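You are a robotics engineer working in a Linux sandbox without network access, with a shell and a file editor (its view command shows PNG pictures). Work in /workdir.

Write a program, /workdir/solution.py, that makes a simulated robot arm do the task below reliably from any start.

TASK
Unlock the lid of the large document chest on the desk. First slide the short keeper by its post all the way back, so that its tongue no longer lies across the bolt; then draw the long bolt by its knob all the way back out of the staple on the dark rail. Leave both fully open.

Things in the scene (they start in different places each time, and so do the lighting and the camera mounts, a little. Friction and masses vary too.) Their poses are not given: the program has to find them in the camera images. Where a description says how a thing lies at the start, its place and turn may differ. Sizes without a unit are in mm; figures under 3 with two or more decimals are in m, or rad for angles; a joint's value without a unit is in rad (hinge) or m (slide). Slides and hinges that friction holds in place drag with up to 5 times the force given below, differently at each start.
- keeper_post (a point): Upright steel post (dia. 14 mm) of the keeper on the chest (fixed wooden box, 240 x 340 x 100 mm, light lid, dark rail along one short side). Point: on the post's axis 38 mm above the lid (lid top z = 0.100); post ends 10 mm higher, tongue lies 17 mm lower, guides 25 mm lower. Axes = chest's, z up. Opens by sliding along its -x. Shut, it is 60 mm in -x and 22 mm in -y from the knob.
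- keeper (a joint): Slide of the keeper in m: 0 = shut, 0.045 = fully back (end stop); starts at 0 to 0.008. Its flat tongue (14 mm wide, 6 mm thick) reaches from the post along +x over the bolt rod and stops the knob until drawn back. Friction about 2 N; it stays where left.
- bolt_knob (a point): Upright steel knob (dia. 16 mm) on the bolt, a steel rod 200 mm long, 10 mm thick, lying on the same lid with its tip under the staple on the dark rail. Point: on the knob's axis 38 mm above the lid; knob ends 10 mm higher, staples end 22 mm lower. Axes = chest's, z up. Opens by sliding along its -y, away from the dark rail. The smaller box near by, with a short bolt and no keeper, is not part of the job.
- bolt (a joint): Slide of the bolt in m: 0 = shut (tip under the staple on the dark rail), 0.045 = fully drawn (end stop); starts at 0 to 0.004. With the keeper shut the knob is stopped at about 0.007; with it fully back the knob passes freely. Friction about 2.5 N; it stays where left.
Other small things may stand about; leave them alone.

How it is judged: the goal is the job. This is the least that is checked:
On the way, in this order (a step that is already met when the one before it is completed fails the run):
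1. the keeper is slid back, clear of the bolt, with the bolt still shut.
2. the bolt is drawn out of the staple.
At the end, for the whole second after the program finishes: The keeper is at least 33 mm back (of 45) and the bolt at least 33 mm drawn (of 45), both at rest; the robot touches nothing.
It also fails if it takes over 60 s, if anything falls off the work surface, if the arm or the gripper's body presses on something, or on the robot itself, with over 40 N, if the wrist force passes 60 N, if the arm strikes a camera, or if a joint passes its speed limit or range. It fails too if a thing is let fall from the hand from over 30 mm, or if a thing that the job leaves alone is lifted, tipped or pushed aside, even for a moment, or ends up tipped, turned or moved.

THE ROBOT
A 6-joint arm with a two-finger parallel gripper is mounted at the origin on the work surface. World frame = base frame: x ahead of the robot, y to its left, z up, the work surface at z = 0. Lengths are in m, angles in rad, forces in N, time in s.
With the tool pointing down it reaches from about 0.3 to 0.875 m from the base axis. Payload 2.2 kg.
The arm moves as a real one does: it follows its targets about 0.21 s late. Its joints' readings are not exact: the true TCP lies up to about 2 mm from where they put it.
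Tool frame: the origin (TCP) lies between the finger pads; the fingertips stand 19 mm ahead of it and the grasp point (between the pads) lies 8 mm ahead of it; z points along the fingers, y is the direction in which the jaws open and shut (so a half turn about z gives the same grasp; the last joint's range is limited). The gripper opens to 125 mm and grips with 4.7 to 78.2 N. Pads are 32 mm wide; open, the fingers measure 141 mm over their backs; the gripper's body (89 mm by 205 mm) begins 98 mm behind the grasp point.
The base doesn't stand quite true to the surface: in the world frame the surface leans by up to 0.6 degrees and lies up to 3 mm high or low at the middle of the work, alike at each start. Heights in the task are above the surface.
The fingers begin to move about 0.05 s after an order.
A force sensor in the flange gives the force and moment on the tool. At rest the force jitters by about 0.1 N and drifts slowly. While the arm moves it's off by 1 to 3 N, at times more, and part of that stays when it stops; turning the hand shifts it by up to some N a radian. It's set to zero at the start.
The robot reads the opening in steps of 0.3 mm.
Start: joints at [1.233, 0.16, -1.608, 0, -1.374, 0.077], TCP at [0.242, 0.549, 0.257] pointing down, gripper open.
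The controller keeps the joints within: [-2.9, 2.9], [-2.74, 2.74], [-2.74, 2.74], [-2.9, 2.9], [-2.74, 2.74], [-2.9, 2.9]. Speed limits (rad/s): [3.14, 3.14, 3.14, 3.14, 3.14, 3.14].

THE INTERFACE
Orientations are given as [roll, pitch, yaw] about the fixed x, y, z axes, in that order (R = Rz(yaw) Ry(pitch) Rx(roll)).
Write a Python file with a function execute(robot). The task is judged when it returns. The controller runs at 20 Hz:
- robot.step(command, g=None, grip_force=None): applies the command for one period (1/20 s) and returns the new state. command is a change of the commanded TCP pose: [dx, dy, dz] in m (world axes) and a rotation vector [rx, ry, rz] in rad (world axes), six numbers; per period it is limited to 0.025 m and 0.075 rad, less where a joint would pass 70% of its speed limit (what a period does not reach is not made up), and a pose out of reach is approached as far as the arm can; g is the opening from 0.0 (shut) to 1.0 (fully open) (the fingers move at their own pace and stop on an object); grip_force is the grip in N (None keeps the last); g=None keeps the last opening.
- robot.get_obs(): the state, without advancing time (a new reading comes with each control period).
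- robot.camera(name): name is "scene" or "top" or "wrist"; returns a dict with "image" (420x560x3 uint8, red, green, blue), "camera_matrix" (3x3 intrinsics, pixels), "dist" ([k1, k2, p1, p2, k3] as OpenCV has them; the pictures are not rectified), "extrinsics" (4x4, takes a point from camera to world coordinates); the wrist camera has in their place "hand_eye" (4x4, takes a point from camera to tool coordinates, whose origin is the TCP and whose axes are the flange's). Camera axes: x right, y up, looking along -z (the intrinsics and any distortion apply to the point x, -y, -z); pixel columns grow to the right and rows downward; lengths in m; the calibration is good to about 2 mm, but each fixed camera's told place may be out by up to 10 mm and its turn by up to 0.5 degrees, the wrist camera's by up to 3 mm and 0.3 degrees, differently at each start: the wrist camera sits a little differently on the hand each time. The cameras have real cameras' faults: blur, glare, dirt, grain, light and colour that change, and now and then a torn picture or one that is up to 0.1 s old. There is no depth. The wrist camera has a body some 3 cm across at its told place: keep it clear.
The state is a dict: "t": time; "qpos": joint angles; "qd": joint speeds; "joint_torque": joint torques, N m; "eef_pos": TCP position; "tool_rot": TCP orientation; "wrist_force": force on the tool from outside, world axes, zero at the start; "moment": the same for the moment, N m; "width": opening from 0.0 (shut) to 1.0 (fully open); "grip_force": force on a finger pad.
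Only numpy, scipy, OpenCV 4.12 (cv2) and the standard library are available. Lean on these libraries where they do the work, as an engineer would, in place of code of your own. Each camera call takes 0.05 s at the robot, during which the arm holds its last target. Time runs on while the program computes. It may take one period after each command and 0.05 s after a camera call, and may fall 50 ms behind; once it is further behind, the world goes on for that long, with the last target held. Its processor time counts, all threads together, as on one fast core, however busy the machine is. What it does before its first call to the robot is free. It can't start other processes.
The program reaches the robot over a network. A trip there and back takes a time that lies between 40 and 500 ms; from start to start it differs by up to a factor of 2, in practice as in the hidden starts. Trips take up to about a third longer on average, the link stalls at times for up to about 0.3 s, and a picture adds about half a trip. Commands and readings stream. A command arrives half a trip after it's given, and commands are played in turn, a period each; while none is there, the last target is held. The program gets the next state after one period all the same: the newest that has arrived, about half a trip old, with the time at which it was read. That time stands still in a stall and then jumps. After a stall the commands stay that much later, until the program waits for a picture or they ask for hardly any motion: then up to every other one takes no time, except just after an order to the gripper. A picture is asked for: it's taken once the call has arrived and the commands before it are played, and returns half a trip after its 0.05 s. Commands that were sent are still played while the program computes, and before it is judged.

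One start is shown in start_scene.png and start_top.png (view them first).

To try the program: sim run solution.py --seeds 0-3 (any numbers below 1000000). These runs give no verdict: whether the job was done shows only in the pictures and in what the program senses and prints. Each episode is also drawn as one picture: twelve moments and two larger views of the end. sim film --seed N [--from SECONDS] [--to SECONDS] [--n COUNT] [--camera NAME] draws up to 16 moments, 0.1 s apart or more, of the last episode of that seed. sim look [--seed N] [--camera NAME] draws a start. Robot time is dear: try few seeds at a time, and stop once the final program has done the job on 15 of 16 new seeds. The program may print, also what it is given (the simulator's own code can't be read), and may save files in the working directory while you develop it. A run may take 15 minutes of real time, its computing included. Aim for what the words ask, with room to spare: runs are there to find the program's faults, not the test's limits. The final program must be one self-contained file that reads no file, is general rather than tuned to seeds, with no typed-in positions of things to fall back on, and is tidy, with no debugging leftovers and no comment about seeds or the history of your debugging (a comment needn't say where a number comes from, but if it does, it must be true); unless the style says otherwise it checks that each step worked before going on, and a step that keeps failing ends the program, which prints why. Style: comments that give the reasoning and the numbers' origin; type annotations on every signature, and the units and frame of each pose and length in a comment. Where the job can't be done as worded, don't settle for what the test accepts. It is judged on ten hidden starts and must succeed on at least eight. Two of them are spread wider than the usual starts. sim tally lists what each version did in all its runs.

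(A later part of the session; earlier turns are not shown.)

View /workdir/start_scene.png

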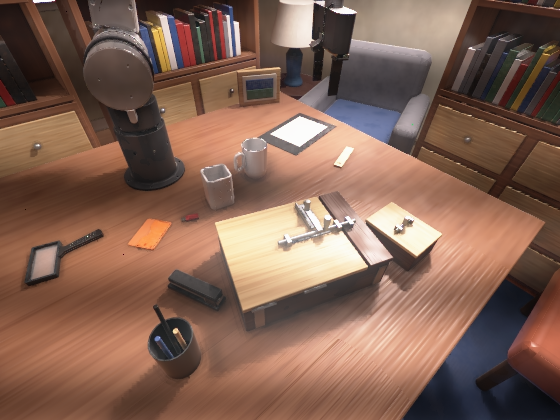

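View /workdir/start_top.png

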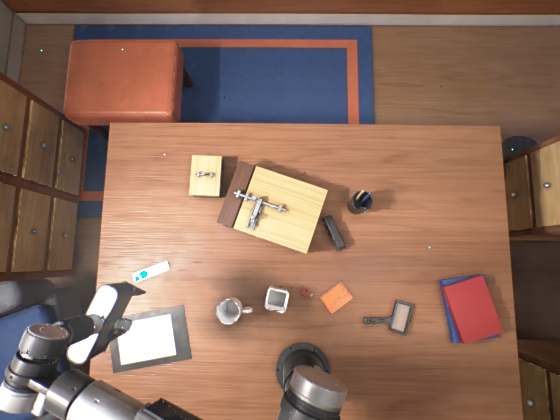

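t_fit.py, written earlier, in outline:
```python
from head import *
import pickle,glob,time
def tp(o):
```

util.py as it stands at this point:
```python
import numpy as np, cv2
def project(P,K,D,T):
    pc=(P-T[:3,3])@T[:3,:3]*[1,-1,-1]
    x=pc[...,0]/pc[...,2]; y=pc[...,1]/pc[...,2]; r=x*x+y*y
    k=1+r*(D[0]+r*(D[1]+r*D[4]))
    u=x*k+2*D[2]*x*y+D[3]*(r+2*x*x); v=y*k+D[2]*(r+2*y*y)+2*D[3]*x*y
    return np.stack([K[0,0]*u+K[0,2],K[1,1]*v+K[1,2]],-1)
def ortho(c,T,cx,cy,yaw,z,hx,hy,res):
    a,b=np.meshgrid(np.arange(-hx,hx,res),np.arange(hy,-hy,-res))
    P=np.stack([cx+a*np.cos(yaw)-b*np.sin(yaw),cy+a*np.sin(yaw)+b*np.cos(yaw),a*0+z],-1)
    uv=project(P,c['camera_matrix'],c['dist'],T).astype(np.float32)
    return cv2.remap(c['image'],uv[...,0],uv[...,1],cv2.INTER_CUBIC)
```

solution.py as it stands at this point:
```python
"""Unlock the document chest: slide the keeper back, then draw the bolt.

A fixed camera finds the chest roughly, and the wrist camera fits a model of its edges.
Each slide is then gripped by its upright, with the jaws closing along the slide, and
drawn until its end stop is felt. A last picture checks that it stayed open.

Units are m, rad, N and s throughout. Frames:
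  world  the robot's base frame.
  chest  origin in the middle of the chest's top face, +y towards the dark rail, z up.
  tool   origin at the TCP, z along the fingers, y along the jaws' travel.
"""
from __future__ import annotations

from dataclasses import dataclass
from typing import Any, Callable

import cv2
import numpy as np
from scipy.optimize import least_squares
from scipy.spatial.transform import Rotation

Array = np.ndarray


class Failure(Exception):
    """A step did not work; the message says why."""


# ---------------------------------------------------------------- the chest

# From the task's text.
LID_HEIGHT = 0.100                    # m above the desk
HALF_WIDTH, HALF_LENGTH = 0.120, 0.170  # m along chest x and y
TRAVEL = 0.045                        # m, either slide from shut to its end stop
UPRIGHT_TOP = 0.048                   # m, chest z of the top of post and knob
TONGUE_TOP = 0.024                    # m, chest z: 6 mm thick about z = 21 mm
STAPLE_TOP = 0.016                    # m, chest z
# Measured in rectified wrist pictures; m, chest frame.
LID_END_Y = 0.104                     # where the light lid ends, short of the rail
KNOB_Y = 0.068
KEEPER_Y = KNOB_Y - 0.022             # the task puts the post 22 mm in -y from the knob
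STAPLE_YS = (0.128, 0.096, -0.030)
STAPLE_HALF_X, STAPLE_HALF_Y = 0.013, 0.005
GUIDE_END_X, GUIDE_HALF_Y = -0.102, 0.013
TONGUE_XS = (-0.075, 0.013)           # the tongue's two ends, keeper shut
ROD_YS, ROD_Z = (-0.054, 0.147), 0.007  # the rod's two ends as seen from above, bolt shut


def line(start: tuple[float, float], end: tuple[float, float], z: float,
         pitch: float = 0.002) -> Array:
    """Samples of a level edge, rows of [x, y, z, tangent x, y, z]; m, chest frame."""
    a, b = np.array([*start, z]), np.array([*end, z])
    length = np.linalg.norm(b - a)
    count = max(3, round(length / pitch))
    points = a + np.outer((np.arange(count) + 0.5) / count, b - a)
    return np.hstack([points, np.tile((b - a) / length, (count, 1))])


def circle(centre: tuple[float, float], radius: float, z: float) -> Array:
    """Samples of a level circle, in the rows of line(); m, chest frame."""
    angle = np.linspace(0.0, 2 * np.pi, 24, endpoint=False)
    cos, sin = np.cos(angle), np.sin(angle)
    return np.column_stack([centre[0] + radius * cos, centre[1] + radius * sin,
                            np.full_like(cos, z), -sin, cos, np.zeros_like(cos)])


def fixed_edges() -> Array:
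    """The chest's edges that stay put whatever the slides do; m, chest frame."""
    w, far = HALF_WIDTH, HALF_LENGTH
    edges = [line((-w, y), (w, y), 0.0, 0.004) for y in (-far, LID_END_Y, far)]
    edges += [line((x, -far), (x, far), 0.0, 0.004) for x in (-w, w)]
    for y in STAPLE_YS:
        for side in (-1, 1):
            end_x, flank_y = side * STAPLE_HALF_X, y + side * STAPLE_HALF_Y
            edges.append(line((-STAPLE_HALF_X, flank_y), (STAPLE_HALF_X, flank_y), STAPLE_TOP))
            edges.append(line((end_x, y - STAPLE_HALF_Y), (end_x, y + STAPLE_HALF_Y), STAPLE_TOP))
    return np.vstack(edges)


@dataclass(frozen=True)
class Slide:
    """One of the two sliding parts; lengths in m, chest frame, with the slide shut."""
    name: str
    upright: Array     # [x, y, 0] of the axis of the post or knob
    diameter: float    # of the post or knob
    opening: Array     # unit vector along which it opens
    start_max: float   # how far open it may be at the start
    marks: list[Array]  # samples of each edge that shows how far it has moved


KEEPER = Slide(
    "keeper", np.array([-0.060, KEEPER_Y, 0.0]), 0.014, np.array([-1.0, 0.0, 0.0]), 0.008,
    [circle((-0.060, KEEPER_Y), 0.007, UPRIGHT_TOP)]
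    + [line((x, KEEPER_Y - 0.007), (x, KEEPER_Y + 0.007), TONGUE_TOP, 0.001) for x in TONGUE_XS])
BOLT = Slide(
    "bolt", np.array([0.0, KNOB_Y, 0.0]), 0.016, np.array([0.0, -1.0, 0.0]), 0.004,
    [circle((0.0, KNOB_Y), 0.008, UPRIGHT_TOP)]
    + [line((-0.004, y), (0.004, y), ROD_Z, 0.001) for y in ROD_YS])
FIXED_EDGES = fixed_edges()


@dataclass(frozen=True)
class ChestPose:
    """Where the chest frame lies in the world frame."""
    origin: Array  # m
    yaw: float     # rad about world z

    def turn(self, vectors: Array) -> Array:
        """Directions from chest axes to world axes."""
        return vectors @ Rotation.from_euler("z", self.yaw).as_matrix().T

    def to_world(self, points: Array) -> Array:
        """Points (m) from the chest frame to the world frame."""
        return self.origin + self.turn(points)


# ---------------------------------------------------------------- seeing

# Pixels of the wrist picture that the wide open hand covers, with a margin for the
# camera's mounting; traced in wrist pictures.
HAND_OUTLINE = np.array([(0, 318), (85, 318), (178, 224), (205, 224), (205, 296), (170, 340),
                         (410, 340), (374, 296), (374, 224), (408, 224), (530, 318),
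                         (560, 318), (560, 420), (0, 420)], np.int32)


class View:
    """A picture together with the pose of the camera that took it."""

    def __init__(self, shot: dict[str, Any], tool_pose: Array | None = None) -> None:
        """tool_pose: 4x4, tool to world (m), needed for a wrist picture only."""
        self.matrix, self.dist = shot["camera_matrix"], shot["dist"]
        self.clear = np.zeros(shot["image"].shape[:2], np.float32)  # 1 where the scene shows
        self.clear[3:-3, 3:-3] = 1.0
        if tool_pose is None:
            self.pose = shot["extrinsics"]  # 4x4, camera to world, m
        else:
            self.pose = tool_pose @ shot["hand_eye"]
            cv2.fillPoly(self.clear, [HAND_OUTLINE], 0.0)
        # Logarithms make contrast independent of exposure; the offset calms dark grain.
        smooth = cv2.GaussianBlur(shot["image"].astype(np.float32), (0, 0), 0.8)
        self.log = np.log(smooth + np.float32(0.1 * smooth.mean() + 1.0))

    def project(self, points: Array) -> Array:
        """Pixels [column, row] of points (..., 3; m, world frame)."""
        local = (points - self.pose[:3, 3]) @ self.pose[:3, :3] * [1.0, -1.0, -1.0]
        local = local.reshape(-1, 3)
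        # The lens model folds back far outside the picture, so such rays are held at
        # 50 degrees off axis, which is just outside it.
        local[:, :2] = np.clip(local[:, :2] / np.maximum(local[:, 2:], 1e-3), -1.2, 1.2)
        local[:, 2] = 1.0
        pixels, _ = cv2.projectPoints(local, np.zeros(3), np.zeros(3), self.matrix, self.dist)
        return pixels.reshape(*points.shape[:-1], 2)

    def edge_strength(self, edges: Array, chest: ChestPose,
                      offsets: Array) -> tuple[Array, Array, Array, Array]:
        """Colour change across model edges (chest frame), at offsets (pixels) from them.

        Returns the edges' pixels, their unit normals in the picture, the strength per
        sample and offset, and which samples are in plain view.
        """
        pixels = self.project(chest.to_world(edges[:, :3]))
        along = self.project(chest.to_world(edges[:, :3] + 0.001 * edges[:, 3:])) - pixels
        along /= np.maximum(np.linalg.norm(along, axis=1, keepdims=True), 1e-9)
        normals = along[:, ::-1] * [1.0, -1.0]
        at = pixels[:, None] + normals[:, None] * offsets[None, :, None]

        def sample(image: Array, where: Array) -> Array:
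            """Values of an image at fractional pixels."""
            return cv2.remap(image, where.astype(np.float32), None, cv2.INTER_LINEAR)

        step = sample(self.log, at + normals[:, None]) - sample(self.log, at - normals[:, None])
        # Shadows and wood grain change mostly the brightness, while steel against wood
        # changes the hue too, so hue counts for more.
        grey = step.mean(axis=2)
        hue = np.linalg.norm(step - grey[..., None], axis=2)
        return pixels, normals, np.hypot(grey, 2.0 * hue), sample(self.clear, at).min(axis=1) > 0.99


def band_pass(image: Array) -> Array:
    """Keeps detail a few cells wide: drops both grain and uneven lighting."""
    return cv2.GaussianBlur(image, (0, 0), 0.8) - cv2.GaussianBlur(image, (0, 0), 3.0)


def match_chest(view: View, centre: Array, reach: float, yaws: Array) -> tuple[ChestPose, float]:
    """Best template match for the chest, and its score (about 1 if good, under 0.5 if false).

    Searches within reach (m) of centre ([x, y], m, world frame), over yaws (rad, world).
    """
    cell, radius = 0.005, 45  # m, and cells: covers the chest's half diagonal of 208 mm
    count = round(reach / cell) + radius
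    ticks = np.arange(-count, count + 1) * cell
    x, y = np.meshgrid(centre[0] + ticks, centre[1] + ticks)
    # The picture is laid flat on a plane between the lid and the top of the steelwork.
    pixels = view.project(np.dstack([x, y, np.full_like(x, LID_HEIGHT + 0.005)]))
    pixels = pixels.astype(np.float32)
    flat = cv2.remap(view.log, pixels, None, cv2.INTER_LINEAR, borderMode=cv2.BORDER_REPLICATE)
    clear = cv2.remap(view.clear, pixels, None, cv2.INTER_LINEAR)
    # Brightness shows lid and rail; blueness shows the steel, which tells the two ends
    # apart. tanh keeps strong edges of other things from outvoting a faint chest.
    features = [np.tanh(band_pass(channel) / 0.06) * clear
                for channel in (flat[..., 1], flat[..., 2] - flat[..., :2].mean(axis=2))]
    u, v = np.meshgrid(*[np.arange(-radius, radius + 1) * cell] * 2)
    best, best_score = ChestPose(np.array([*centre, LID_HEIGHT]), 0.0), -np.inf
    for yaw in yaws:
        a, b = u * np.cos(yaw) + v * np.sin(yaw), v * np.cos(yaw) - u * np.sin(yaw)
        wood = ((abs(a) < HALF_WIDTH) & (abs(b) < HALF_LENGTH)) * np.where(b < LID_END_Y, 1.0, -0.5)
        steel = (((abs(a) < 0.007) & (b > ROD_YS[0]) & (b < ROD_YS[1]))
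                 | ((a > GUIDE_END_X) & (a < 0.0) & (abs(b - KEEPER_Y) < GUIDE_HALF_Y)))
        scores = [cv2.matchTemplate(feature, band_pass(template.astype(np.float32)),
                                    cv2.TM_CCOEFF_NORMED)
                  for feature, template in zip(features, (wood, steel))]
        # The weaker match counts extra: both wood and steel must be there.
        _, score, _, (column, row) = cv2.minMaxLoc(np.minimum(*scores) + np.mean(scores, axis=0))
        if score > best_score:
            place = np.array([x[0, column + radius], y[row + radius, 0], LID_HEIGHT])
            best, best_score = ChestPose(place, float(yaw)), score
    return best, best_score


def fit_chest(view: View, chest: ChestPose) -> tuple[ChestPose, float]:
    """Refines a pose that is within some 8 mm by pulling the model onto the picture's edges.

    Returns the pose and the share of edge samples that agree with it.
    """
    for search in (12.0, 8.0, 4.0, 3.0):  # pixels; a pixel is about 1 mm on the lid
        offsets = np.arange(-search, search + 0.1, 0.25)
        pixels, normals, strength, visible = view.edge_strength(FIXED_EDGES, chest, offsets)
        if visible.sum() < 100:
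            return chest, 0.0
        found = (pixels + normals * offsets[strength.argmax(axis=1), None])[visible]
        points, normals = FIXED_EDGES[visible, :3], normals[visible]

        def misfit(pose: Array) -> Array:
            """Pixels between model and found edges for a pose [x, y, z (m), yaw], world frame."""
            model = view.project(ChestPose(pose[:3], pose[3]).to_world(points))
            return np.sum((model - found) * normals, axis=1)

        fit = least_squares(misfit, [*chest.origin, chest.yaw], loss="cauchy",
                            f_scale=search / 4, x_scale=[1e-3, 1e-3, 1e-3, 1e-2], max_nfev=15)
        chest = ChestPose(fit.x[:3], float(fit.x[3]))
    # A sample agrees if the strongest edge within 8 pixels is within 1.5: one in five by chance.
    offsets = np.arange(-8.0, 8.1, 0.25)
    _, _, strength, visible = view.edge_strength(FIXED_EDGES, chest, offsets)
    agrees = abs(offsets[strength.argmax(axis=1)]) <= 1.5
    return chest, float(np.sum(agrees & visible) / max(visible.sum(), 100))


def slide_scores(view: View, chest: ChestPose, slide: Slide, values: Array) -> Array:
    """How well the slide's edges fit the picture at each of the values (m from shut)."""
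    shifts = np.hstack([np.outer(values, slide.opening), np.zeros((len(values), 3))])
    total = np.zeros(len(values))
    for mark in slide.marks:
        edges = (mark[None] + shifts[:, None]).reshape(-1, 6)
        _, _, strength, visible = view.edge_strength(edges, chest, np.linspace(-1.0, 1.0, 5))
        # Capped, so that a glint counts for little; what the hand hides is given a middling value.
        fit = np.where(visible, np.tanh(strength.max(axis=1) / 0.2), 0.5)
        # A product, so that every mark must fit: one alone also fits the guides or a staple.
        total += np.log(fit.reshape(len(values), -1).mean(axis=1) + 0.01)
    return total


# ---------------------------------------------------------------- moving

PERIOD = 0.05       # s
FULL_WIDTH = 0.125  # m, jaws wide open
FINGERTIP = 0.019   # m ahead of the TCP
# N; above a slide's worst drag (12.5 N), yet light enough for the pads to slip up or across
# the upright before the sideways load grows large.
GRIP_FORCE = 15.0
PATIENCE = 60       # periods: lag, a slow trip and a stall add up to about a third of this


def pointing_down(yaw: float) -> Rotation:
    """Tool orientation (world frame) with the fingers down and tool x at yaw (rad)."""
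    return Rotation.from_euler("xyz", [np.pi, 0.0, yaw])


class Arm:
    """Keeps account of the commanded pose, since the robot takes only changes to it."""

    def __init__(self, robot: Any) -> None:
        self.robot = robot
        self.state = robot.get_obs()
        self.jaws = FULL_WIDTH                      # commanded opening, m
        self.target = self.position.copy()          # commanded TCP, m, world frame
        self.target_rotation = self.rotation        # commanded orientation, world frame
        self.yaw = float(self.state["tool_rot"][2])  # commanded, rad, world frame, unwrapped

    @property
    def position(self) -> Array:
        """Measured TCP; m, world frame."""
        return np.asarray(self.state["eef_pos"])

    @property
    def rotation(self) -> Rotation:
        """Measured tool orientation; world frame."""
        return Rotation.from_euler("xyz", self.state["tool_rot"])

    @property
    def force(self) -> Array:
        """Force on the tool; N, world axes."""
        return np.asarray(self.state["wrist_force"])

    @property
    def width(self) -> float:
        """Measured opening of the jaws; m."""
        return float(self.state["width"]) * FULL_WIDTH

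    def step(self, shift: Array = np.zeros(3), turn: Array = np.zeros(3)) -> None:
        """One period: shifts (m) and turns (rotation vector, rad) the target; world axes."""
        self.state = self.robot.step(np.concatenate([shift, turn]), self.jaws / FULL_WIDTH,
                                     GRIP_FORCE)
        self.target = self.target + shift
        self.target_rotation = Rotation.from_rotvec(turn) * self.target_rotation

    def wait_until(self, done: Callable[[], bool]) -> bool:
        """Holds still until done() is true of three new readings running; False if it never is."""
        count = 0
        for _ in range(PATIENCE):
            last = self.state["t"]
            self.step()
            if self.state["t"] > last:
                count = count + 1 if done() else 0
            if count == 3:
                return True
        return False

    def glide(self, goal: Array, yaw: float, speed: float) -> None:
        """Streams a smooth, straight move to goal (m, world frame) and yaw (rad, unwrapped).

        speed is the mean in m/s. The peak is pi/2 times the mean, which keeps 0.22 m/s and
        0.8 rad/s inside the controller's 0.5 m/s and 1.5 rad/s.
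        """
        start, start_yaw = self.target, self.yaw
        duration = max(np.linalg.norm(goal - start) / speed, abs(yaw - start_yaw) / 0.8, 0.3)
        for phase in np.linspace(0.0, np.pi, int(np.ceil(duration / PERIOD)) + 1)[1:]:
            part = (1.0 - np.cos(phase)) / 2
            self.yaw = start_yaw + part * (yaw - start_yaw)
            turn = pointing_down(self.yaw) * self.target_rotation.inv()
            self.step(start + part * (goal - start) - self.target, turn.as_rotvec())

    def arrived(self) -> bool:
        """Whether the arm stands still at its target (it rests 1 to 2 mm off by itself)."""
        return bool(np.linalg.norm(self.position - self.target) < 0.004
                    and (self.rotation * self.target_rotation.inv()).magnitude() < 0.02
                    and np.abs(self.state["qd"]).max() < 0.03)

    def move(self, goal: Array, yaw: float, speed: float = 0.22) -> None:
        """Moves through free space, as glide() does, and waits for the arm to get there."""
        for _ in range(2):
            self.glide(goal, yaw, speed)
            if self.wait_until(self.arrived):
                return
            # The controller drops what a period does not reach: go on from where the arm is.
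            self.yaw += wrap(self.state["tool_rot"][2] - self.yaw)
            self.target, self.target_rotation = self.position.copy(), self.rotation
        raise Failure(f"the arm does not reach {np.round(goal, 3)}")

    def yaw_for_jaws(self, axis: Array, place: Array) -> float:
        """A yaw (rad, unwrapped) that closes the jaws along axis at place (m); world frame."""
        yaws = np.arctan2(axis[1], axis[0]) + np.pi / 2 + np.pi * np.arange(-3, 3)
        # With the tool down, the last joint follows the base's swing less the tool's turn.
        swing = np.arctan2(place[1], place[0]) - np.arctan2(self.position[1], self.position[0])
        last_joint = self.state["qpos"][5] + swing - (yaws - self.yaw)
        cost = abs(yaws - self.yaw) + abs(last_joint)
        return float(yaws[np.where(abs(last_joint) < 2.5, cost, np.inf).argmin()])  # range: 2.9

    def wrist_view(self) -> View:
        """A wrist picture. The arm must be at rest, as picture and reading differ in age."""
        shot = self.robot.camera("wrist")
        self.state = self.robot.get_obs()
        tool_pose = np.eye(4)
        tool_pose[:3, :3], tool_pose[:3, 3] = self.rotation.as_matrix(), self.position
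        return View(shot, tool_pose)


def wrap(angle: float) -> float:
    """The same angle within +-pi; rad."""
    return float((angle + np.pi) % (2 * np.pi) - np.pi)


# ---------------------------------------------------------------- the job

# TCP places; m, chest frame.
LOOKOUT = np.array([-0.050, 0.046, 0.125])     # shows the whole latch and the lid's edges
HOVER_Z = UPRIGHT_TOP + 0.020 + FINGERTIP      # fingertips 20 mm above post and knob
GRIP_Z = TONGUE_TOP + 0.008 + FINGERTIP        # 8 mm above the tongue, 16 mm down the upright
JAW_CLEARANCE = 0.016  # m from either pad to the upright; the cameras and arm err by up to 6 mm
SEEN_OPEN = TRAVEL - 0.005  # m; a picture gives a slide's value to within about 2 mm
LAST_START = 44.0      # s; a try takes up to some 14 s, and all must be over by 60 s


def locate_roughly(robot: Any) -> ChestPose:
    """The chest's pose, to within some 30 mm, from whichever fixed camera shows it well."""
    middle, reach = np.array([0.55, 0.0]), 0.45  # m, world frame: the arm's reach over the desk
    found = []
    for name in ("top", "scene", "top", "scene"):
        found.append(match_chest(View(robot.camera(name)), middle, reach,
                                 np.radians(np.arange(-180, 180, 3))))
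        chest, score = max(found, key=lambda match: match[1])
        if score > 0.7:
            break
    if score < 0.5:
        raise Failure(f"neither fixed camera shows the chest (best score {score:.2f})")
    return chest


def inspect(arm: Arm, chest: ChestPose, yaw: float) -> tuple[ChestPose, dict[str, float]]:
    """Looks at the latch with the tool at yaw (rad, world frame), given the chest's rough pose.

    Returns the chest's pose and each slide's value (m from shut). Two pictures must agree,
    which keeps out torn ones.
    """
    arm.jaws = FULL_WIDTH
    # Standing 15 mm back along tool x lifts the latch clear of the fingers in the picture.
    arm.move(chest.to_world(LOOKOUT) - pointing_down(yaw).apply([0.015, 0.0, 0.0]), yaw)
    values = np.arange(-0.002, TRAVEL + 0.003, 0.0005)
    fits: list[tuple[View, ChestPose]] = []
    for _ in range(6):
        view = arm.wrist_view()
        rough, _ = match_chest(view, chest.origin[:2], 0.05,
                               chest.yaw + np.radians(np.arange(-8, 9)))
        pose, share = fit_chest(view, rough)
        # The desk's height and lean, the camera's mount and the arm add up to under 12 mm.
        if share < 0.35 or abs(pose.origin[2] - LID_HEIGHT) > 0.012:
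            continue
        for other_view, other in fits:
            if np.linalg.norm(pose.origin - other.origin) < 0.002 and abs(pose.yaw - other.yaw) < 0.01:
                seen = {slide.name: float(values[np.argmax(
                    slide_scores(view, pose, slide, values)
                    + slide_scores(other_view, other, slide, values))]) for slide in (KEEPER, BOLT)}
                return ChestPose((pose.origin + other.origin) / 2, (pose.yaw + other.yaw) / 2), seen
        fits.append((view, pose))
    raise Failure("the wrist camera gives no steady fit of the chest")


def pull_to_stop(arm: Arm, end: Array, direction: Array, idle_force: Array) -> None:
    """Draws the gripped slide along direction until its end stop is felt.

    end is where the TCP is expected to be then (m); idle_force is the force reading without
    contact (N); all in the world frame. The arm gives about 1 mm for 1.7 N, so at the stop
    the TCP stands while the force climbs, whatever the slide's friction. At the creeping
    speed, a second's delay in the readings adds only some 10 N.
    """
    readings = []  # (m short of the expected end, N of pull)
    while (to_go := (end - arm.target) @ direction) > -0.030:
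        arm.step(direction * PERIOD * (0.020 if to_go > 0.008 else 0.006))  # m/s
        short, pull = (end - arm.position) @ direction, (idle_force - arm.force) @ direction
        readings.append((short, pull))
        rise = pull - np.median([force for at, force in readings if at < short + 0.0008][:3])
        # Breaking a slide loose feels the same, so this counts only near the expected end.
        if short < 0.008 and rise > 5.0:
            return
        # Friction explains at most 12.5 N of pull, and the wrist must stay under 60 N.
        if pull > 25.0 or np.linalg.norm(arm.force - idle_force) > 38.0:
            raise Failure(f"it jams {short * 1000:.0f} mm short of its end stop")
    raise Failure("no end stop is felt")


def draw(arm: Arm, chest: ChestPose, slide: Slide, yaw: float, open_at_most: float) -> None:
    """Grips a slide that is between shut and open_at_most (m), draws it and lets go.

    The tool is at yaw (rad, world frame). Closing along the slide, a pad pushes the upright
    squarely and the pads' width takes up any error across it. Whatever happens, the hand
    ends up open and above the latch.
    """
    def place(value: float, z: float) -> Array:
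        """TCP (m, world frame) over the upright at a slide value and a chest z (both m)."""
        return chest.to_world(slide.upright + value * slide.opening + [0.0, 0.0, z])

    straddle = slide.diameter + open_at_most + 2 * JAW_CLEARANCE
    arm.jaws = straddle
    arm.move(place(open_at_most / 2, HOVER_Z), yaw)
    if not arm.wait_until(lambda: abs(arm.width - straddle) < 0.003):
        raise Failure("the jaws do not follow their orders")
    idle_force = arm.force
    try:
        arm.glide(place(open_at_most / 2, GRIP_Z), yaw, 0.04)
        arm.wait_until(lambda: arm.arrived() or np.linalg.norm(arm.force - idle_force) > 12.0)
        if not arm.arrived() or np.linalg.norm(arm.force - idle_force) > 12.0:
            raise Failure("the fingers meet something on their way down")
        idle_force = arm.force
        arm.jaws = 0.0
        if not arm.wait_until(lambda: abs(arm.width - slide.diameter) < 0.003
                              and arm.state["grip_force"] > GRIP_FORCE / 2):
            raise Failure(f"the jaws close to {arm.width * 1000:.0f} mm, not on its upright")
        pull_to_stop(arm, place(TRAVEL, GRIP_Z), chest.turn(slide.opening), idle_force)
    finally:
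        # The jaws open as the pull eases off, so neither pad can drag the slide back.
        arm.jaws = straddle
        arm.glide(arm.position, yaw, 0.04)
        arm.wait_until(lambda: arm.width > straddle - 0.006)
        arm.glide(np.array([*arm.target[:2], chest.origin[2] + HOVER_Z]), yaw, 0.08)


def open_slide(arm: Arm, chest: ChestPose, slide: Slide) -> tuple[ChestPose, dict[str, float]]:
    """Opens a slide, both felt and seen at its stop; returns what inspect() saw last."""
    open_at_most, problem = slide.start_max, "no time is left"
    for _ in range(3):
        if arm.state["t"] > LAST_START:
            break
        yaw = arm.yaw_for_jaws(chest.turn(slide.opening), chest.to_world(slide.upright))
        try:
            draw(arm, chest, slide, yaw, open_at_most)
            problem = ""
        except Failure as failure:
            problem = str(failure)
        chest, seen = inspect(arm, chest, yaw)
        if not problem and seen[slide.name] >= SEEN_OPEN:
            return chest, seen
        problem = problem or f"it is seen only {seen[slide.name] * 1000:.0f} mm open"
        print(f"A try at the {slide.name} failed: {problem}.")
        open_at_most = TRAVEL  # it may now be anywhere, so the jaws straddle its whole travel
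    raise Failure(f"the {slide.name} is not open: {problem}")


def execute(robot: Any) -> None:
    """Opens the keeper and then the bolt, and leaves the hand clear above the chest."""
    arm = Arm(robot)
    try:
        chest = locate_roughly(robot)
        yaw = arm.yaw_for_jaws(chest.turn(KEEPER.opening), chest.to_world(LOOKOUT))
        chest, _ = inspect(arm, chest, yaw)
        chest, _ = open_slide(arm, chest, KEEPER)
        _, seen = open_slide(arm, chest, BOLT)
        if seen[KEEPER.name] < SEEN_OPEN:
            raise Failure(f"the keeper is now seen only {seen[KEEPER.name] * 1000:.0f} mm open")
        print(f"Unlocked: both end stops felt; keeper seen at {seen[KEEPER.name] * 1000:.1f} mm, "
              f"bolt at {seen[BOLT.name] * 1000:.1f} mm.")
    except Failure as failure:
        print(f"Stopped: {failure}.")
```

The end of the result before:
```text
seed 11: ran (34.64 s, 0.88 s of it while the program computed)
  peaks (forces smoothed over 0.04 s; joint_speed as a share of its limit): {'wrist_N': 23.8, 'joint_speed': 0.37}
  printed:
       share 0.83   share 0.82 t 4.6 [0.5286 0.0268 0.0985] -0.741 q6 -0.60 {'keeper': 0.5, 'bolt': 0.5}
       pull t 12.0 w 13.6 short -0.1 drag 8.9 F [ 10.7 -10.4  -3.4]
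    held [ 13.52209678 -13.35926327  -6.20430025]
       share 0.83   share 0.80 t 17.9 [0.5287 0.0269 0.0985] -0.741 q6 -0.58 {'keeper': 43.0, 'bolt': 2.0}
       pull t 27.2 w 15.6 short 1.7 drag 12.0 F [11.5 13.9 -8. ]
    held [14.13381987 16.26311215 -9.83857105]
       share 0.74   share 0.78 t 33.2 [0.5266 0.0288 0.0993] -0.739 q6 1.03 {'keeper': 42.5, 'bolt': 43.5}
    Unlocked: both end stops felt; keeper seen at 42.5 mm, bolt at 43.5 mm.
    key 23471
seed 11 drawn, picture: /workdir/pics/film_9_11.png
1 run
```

```bash
cd /workdir; python3 - <<'E'
from t_fit import *
from util import ortho
L=pickle.load(open('data/r_23471.pkl','rb'))
print([(i,n) for i,(n,c,o) in enumerate(L['shots'])],[x[0] for x in L['ins']])
n,org,yaw,_=L['ins'][0]; ch=ChestPose(org,yaw); R=[]
for idx,cen,z in (((n,n+1,n+2),(-.04,.046,0),.02),((n+4,n+5,n+6),(0,.11,0),.012)):
  r=[]
  for i in idx:
    _,c,o=L['shots'][i]; p=ch.to_world(np.array(cen))
    im=ortho(c,tp(o)@c['hand_eye'],p[0],p[1],yaw,org[2]+z,.05,.03,.00015)[:400,:666].astype(float)
    r.append(np.clip(im/np.percentile(im,99)*255,0,255).astype(np.uint8))
  R.append(np.hstack(r))
cv2.imwrite('m.png',np.vstack(R)[...,::-1])
E
```

View /workdir/m.png

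View /workdir/pics/film_9_11.png

```text
[(0, 'top'), (1, 'scene'), (2, 'wrist'), (3, 'wrist'), (4, 'wrist'), (5, 'wrist'), (6, 'wrist'), (7, 'wrist'), (8, 'wrist'), (9, 'wrist'), (10, 'wrist'), (11, 'wrist')] [4, 8, 12]
```

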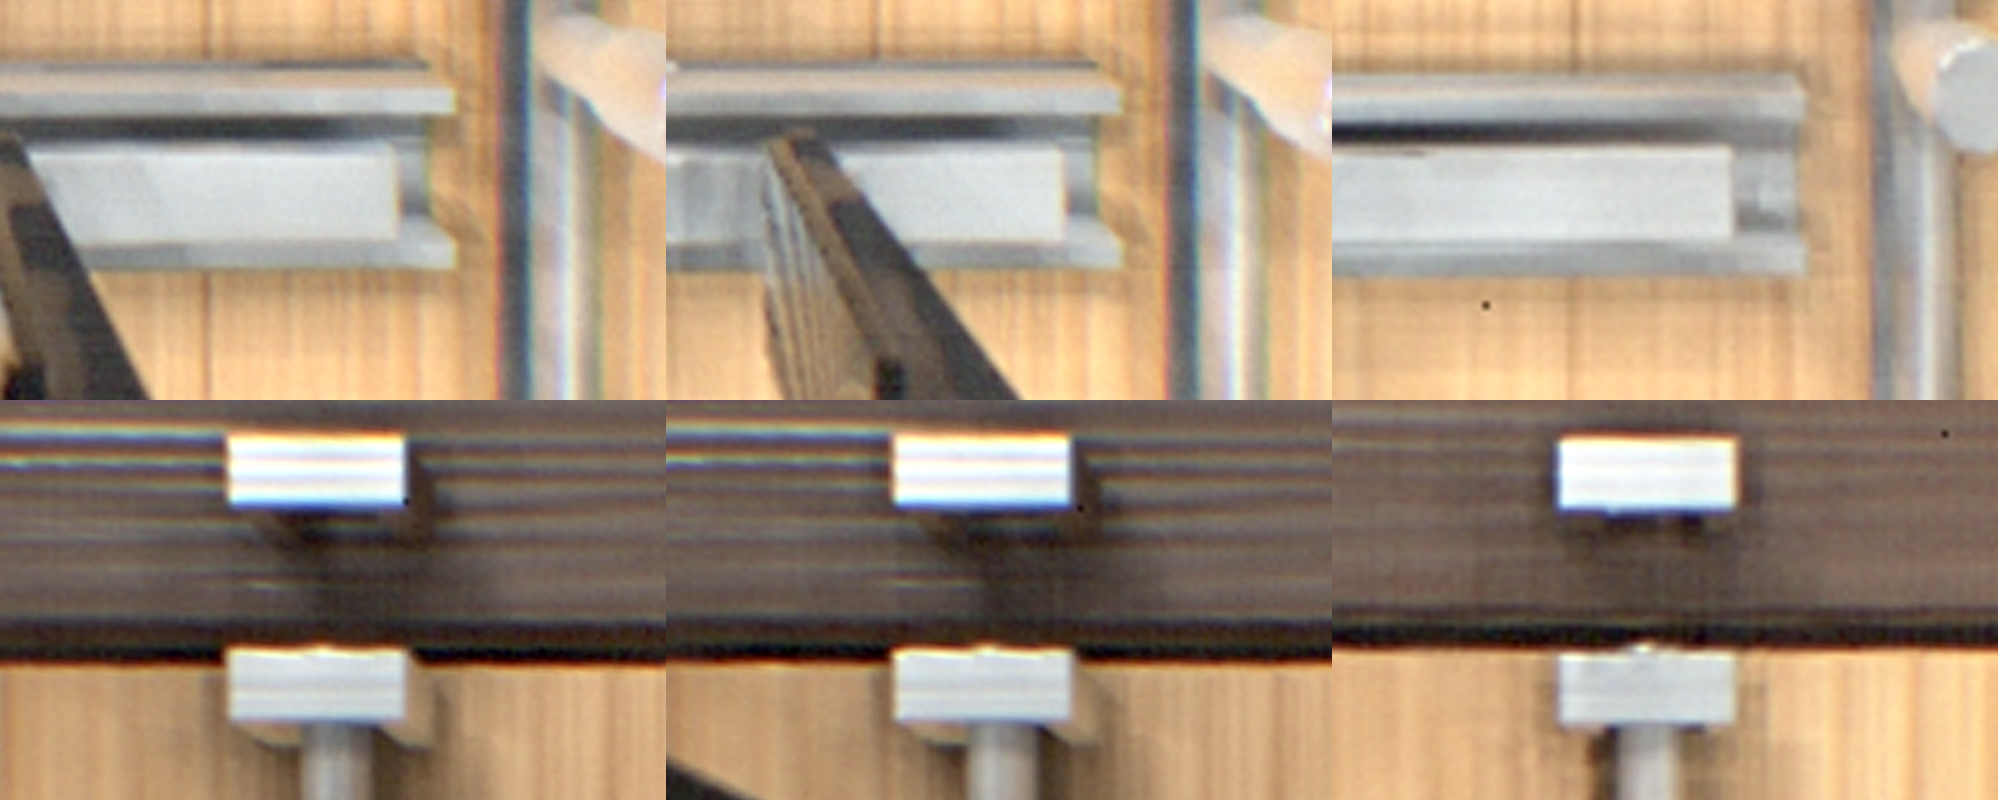

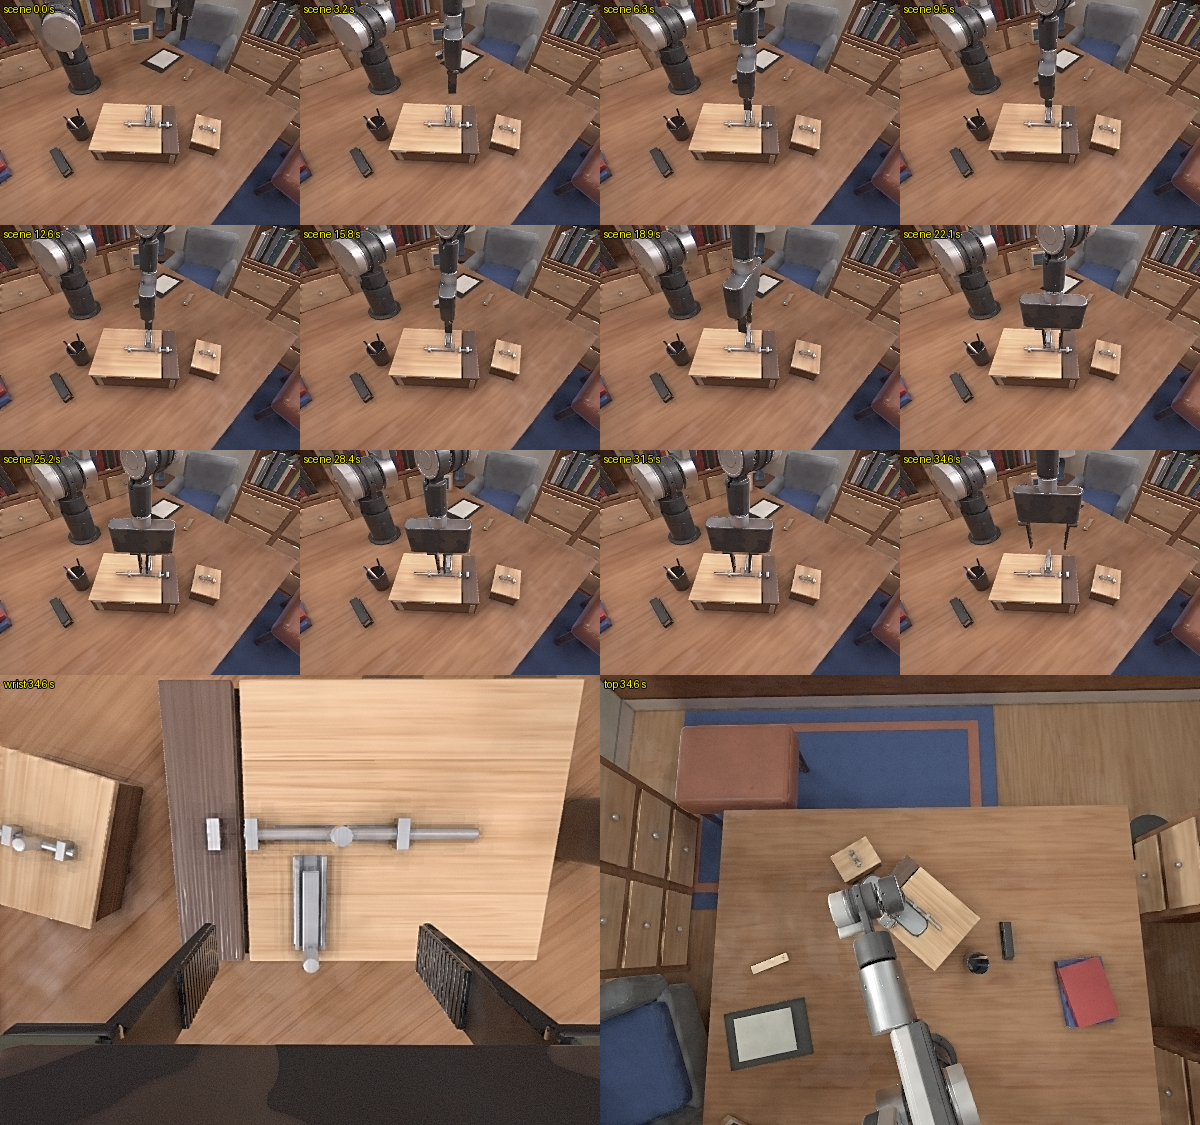

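```bash
cd /workdir; python3 - <<'E'
s=open('tail.py').read()
s=s.replace("SEEN_OPEN = TRAVEL - 0.005  # m; a picture gives a slide's value to within about 2 mm",
"# m; pictures read a slide on its stop up to 3 mm low, and as much again is allowed for.\nSEEN_OPEN = TRAVEL - 0.006")
s=s.replace("LAST_START = 44.0      # s; a try takes up to some 14 s, and all must be over by 60 s","LAST_START = 45.0  # s; a try takes up to some 15 s, and all must be over by 60 s")
s=s.replace("JAW_CLEARANCE = 0.016  # m from either pad to the upright; the cameras and arm err by up to 6 mm","# m from either pad to the upright; the wrist camera's mount and the arm err by up to some 6 mm.\nJAW_CLEARANCE = 0.016")
s=s.replace("pull > 25.0","pull > 28.0")
a=s.index("def inspect("); b=s.index("def pull_to_stop")
s=s[:a]+'''def read_slides(fits: list[tuple[View, ChestPose]]) -> dict[str, float]:
    """Each slide's value (m from shut), by name, from pictures and the poses fitted to them."""
    values = np.arange(-0.002, TRAVEL + 0.003, 0.0005)
    seen = {}
    for slide in (KEEPER, BOLT):
        scores = sum(slide_scores(view, chest, slide, values) for view, chest in fits)
        seen[slide.name] = float(values[np.argmax(scores)])
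    return seen


def inspect(arm: Arm, chest: ChestPose, yaw: float) -> tuple[ChestPose, dict[str, float]]:
    """Looks at the latch with the tool at yaw (rad, world frame), given the chest's rough pose.

    Returns the chest's pose and what read_slides() gives. Two pictures must agree, which
    keeps out torn ones.
    """
    arm.jaws = FULL_WIDTH
    fits: list[tuple[View, ChestPose]] = []
    # Standing back along tool x (m) lifts the latch clear of the fingers in the picture;
    # the second place is for when glare or dirt spoils the first.
    for back in (0.015, 0.040):
        arm.move(chest.to_world(LOOKOUT) - pointing_down(yaw).apply([back, 0.0, 0.0]), yaw)
        for _ in range(4):
            view = arm.wrist_view()
            rough, _ = match_chest(view, chest.origin[:2], 0.05,
                                   chest.yaw + np.radians(np.arange(-8, 9)))
            pose, share = fit_chest(view, rough)
            # The desk's height and lean, the camera's mount and the arm explain up to 12 mm.
            if share < 0.35 or abs(pose.origin[2] - LID_HEIGHT) > 0.012:
                continue
            for other_view, other in fits:
                if (np.linalg.norm(pose.origin - other.origin) < 0.002
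                        and abs(pose.yaw - other.yaw) < 0.01):
                    mean = ChestPose((pose.origin + other.origin) / 2, (pose.yaw + other.yaw) / 2)
                    return mean, read_slides([(view, pose), (other_view, other)])
            fits.append((view, pose))
    raise Failure("the wrist camera gives no steady fit of the chest")


'''+s[b:]
open('tail.py','w').write(s)
E
cat head.py tail.py > solution.py; cat solution.py devtail.py > dev.py
cat > stress.py <<'E'
from solution import *
from t_fit import tp
import pickle,glob
rng=np.random.default_rng(0); S=[]
for f in sorted(glob.glob('data/r_*')):
    L=pickle.load(open(f,'rb'))
    for n,org,yaw,seen in L['ins'][:3 if '23471' in f else 2]: S.append((L['shots'][n-1][1:],ChestPose(org,yaw)))
for f in glob.glob('data/v_*'):
    b,v,*_=pickle.load(open(f,'rb')); S+=[(x,ChestPose(np.array([b[1],b[2],.1]),b[3])) for x in v[2:]]
m,v,log=pickle.load(open(glob.glob('data/c_*')[0],'rb')); S+=[(x,ChestPose(np.array([.654,-.035,.1]),.117)) for x in v]
Y,X=np.mgrid[:420,:560]
def deg(im,k):
    im=im.astype(float); im*=100/im.mean()
    if k=='dark': im=im*.1+rng.normal(0,2,im.shape)
    if k=='noise': im+=rng.normal(0,18,im.shape)
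    if k=='blur': im=cv2.GaussianBlur(im,(0,0),2.2)+rng.normal(0,3,im.shape)
    if k=='over': im*=2.3
    if k=='glare': im+=170*np.exp(-((X-280)**2+(Y-190)**2)/2/90**2)[...,None]
    return np.clip(im,0,255).astype(np.uint8)
for (c,o),ch in S:
    out=''; ref=None
    for k in ('none','dark','noise','blur','over','glare'):
        V=View({**c,'image':deg(c['image'],k)},tp(o))
        r,_=match_chest(V,ch.origin[:2]+rng.uniform(-.025,.025,2),.05,ch.yaw+rng.uniform(-.05,.05)+np.radians(np.arange(-8,9)))
        p,sh=fit_chest(V,r); ref=ref or p; q=read_slides([(V,p)])
        out+='| %.2f %4.1f %3.0f %3.0f '%(sh,np.linalg.norm(p.origin-ref.origin)*1e3,q['keeper']*1e3,q['bolt']*1e3)
    V=View(c,tp(o)); f=[fit_chest(V,ChestPose(ref.origin+ref.turn(np.array(d)),ref.yaw+a))[1] for d,a in (((.03,.03,0),0),((0,-.03,0),0),((.03,0,0),0),((0,0,0),np.pi))]
    print(out,'false',np.round(f,2))
E
python3 stress.py
```

```text
| 0.82  0.0   0   0 | 0.58  0.5   1   1 | 0.62  0.1   1   0 | 0.72  0.8   0   1 | 0.81  0.5  30   0 | 0.82  0.1  30   0  false [0.24 0.41 0.44 0.8 ]
| 0.80  0.0  43   2 | 0.59  0.2  43   0 | 0.60  0.3  43   2 | 0.69  0.5  44   2 | 0.83  0.5  44   2 | 0.83  0.1  44   0  false [0.26 0.41 0.49 0.8 ]
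| 0.79  0.0  43  43 | 0.58  1.0  43  42 | 0.62  1.0  43  42 | 0.76  0.4  42  43 | 0.75  0.4  42  44 | 0.87  0.4  19  44  false [0.28 0.38 0.54 0.53]
| 0.76  0.0   6   3 | 0.57  1.3   6   3 | 0.57  1.0   6   3 | 0.61  0.9   6   3 | 0.69  0.5   6  47 | 0.77  0.3   6   3  false [0.29 0.43 0.44 0.65]
| 0.77  0.0  42   5 | 0.58  0.6  28   5 | 0.57  0.5  27   5 | 0.65  0.8  42   4 | 0.60  0.6  43   3 | 0.77  0.2  43   3  false [0.28 0.4  0.33 0.66]
| 0.68  0.0   5   3 | 0.53  0.4   5   3 | 0.49  1.0   4   3 | 0.67  1.5   5   3 | 0.62  0.3  24   3 | 0.72  0.1   5   3  false [0.34 0.4  0.45 0.62]
| 0.71  0.0  44   3 | 0.51  0.3  28   4 | 0.55  1.0  20   4 | 0.63  1.5  34   3 | 0.56  0.7  34   2 | 0.72  0.1  34   3  false [0.3  0.4  0.43 0.64]
| 0.84  0.0   5   0 | 0.54  0.7   6   0 | 0.55  0.4   5   0 | 0.67  0.6   5  -0 | 0.87  0.3   5  -0 | 0.85  0.3   6   0  false [0.14 0.3  0.42 0.71]
| 0.88  0.0  43   1 | 0.52  0.5  23   0 | 0.61  0.7  22   1 | 0.68  0.6  42   0 | 0.88  0.3  42  -0 | 0.86  0.3  33   0  false [0.27 0.36 0.45 0.77]
| 0.82  0.0   3   1 | 0.69  0.3   3   0 | 0.68  0.3   3   0 | 0.72  0.9   2   1 | 0.80  0.2  14   1 | 0.85  0.6  48   1  false [0.3  0.55 0.5  0.52]
| 0.91  0.0   0   0 | 0.76  1.0   1  -0 | 0.77  1.1   0  -0 | 0.81  0.7   0   0 | 0.75  0.7   0  -2 | 0.93  0.9   0  -0  false [0.27 0.52 0.34 0.65]
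| 0.81  0.0   3   2 | 0.51  0.5  13   0 | 0.55  0.3  16   3 | 0.72  0.2   4   2 | 0.76  1.5  14   3 | 0.82  0.2   2   3  false [0.27 0.39 0.47 0.49]
| 0.90  0.0   3   0 | 0.50  1.1   3   0 | 0.53  0.6   2   0 | 0.74  0.7   2   1 | 0.79  2.2   3  28 | 0.88  0.1   3   0  false [0.3  0.47 0.4  0.57]
| 0.80  0.0   6   1 | 0.52  1.0   6   0 | 0.56  0.8   8   1 | 0.60  1.3   8   0 | 0.78  0.7   6  46 | 0.80  0.4  24  -0  false [0.28 0.42 0.38 0.7 ]
| 0.77  0.0  26   0 | 0.64  0.8  24   0 | 0.59  0.6  26   0 | 0.64  0.9  27   0 | 0.78  2.3  26   0 | 0.81  0.2  17   0  false [0.23 0.45 0.56 0.49]
| 0.77  0.0  26  44 | 0.58  0.7  16  42 | 0.61  1.1  17  45 | 0.69  1.4  26  44 | 0.70  2.4  18  44 | 0.78  0.2  41  44  false [0.22 0.46 0.6  0.45]
```

```bash
cd /workdir; python3 - <<'E'
s=open('head.py').read()
a=s.index("def circle("); b=s.index("def fixed_edges"); s=s[:a]+s[b:]
a=s.index("@dataclass(frozen=True)\nclass Slide"); b=s.index("FIXED_EDGES = ")
s=s[:a]+'''@dataclass(frozen=True)
class Slide:
    """One of the two sliding parts; lengths in m, chest frame, with the slide shut."""
    name: str
    upright: Array    # [x, y, 0] of the axis of the post or knob
    diameter: float   # of the post or knob
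    opening: Array    # unit vector along which it opens
    start_max: float  # how far open it may be at the start
    tail: Array       # top of the end that leads as it opens


KEEPER = Slide("keeper", np.array([-0.060, KEEPER_Y, 0.0]), 0.014, np.array([-1.0, 0.0, 0.0]),
               0.008, np.array([TONGUE_TAIL_X, KEEPER_Y, TONGUE_TOP]))
BOLT = Slide("bolt", np.array([0.0, KNOB_Y, 0.0]), 0.016, np.array([0.0, -1.0, 0.0]),
             0.004, np.array([0.0, ROD_TAIL_Y, ROD_Z]))
'''+s[b:]
s=s.replace("TONGUE_XS = (-0.075, 0.013)           # the tongue's two ends, keeper shut","TONGUE_TAIL_X = -0.074                # keeper shut")
s=s.replace("ROD_YS, ROD_Z = (-0.054, 0.147), 0.007  # the rod's two ends as seen from above, bolt shut","ROD_TAIL_Y, ROD_TIP_Y, ROD_Z = -0.053, 0.147, 0.008  # bolt shut")
s=s.replace("(b > ROD_YS[0]) & (b < ROD_YS[1])","(b > ROD_TAIL_Y) & (b < ROD_TIP_Y)")
s=s.replace("# top of the end that leads","# the end that leads")
a=s.index("def slide_scores")
s=s[:a]+'''def read_slide(view: View, chest: ChestPose, slide: Slide) -> float:
    """How far open a slide is (m), from how far its steel tail reaches out over the wood.

    The keeper's guides are steel too, so it reads about 25 mm until it is further back.
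    """
    values = np.arange(-0.012, TRAVEL + 0.0004, 0.0005)
    across = np.cross([0.0, 0.0, 1.0], slide.opening)

    def blueness(offsets: list[float]) -> Array:
        """Mean blue less red along the tail's track, at offsets (m) to its side."""
        points = (slide.tail + np.outer(values, slide.opening)[:, None]
                  + np.outer(offsets, across)[None])
        colours = sample(view.log, view.project(chest.to_world(points)))
        return np.mean(colours[..., 2] - colours[..., 0], axis=1)

    # Taking off the wood beside the track takes off the light's colour and any glare.
    wood = gaussian_filter1d(blueness([-0.034, -0.030, -0.026, 0.026, 0.030, 0.034]), 10.0)
    excess = blueness([-0.003, -0.0015, 0.0, 0.0015, 0.003]) - wood
    steel = np.median(excess[values < 0.0])  # this stretch is steel at any value
    # The sum rises over steel and falls over wood, so it peaks at the tail's end.
    return float(values[np.argmax(np.cumsum(excess - steel / 2))])
'''
s=s.replace('''
        def sample(image: Array, where: Array) -> Array:
            """Values of an image at fractional pixels."""
            return cv2.remap(image, where.astype(np.float32), None, cv2.INTER_LINEAR)

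''','')
s=s.replace('''class View:''','''def sample(image: Array, pixels: Array) -> Array:
    """Values of an image at a grid of fractional pixels [column, row]."""
    return cv2.remap(image, pixels.astype(np.float32), None, cv2.INTER_LINEAR,
                     borderMode=cv2.BORDER_REPLICATE)


class View:''')
s=s.replace('''    pixels = pixels.astype(np.float32)
    flat = cv2.remap(view.log, pixels, None, cv2.INTER_LINEAR, borderMode=cv2.BORDER_REPLICATE)
    clear = cv2.remap(view.clear, pixels, None, cv2.INTER_LINEAR)
''','''    flat, clear = sample(view.log, pixels), sample(view.clear, pixels)
''')
s=s.replace("from scipy.optimize","from scipy.ndimage import gaussian_filter1d\nfrom scipy.optimize")
open('head.py','w').write(s)
s=open('stress.py').read()
s=s.replace("q=read_slides([(V,p)])","q={k.name:read_slide(V,p,k) for k in (KEEPER,BOLT)}").replace("r,_=match","r,ms=match").replace("'| %.2f %4.1f %3.0f %3.0f '%(sh,","'| %.2f %.2f %4.1f %3.0f %3.0f '%(ms,sh,").replace("print(out,'false',np.round(f,2))","print(out,'%.0f'%np.degrees(o['tool_rot'][2]-ch.yaw))")
open('stress.py','w').write(s)
E
cat head.py tail.py > solution.py; python3 stress.py
```

```text
| 0.92 0.82  0.0  26   2 | 0.84 0.58  0.5  26   1 | 0.85 0.62  0.1  26   2 | 0.94 0.72  0.8  26   2 | 0.38 0.81  0.5  41  45 | 0.49 0.82  0.1  41   1  90
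| 0.91 0.80  0.0  45   3 | 0.83 0.59  0.2  45   4 | 0.82 0.60  0.3  45   3 | 0.93 0.69  0.5  45   3 | 0.34 0.83  0.5  45 -12 | 0.51 0.83  0.1  45   2  90
| 0.84 0.79  0.0  45  43 | 0.78 0.58  1.0  45  43 | 0.76 0.62  1.0  45  43 | 0.86 0.76  0.4  45  43 | 0.43 0.75  0.4  45  25 | 0.47 0.87  0.4  45  44  -0
| 0.59 0.76  0.0  25   5 | 0.56 0.57  1.3  24   4 | 0.56 0.57  1.0  25   5 | 0.61 0.61  0.9  26   5 | 0.45 0.69  0.5  39  38 | 0.50 0.77  0.3  37   4  89
| 0.62 0.77  0.0  45   5 | 0.63 0.58  0.6  44   6 | 0.61 0.57  0.5  45   5 | 0.67 0.65  0.8  45   5 | 0.43 0.60  0.6  45   2 | 0.49 0.77  0.2  45   5  90
| 0.86 0.68  0.0  25   4 | 0.74 0.53  0.4  25   4 | 0.75 0.49  1.0  24   5 | 0.87 0.67  1.5  25   4 | 0.52 0.62  0.3  39 -12 | 0.56 0.72  0.1  25   5  91
| 0.85 0.71  0.0  44   4 | 0.78 0.51  0.3  44   6 | 0.76 0.55  1.0  43   4 | 0.87 0.63  1.5  44   4 | 0.49 0.56  0.7  45  44 | 0.58 0.72  0.1  45   4  90
| 0.89 0.84  0.0  25   1 | 0.81 0.54  0.7  25   1 | 0.81 0.55  0.4  25   0 | 0.89 0.67  0.6  25   0 | 0.54 0.88  0.3  39 -12 | 0.65 0.85  0.3  39   1  89
| 0.85 0.88  0.0  44   1 | 0.78 0.52  0.5  45   2 | 0.80 0.61  0.7  44   1 | 0.86 0.68  0.6  44   1 | 0.51 0.88  0.3  44 -12 | 0.63 0.87  0.4  45   1  90
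| 0.86 0.82  0.0  17   0 | 0.85 0.69  0.3  17  -0 | 0.85 0.68  0.3  18   0 | 0.89 0.72  0.9  17   0 | 0.56 0.80  0.2  17  -1 | 0.70 0.85  0.6  18   0  0
| 0.77 0.91  0.0  23   0 | 0.76 0.76  1.0  23  -0 | 0.74 0.77  1.1  22  -0 | 0.84 0.81  0.7  24   0 | 0.56 0.75  0.7  36 -11 | 0.65 0.93  0.9  26  -0  -90
| 0.96 0.81  0.0  16   3 | 0.84 0.51  0.5  16  -0 | 0.86 0.55  0.3  17   2 | 0.95 0.72  0.2  18   3 | 0.79 0.76  1.5  16  -5 | 0.76 0.82  0.2  17   3  0
| 0.93 0.90  0.0  22   2 | 0.80 0.50  1.1  22   2 | 0.77 0.53  0.6  22   1 | 0.92 0.74  0.7  23   4 | 0.73 0.79  2.2  22  28 | 0.71 0.88  0.1  22   2  -90
| 0.88 0.80  0.0  25   1 | 0.83 0.52  1.0  25   2 | 0.80 0.56  0.8  25   1 | 0.90 0.60  1.3  25   1 | 0.55 0.78  0.7  39  44 | 0.59 0.80  0.4  39  -0  89
| 0.94 0.77  0.0  45   0 | 0.89 0.64  0.8  45   0 | 0.89 0.59  0.6  45   0 | 0.98 0.64  0.9  45   0 | 0.52 0.78  2.3  45 -12 | 0.63 0.81  0.2  45  -0  0
| 0.89 0.77  0.0  45  44 | 0.81 0.58  0.7  45  43 | 0.83 0.61  1.1  45  44 | 0.90 0.69  1.4  45  43 | 0.42 0.70  2.4  45 -12 | 0.57 0.78  0.2  45  45  0
```

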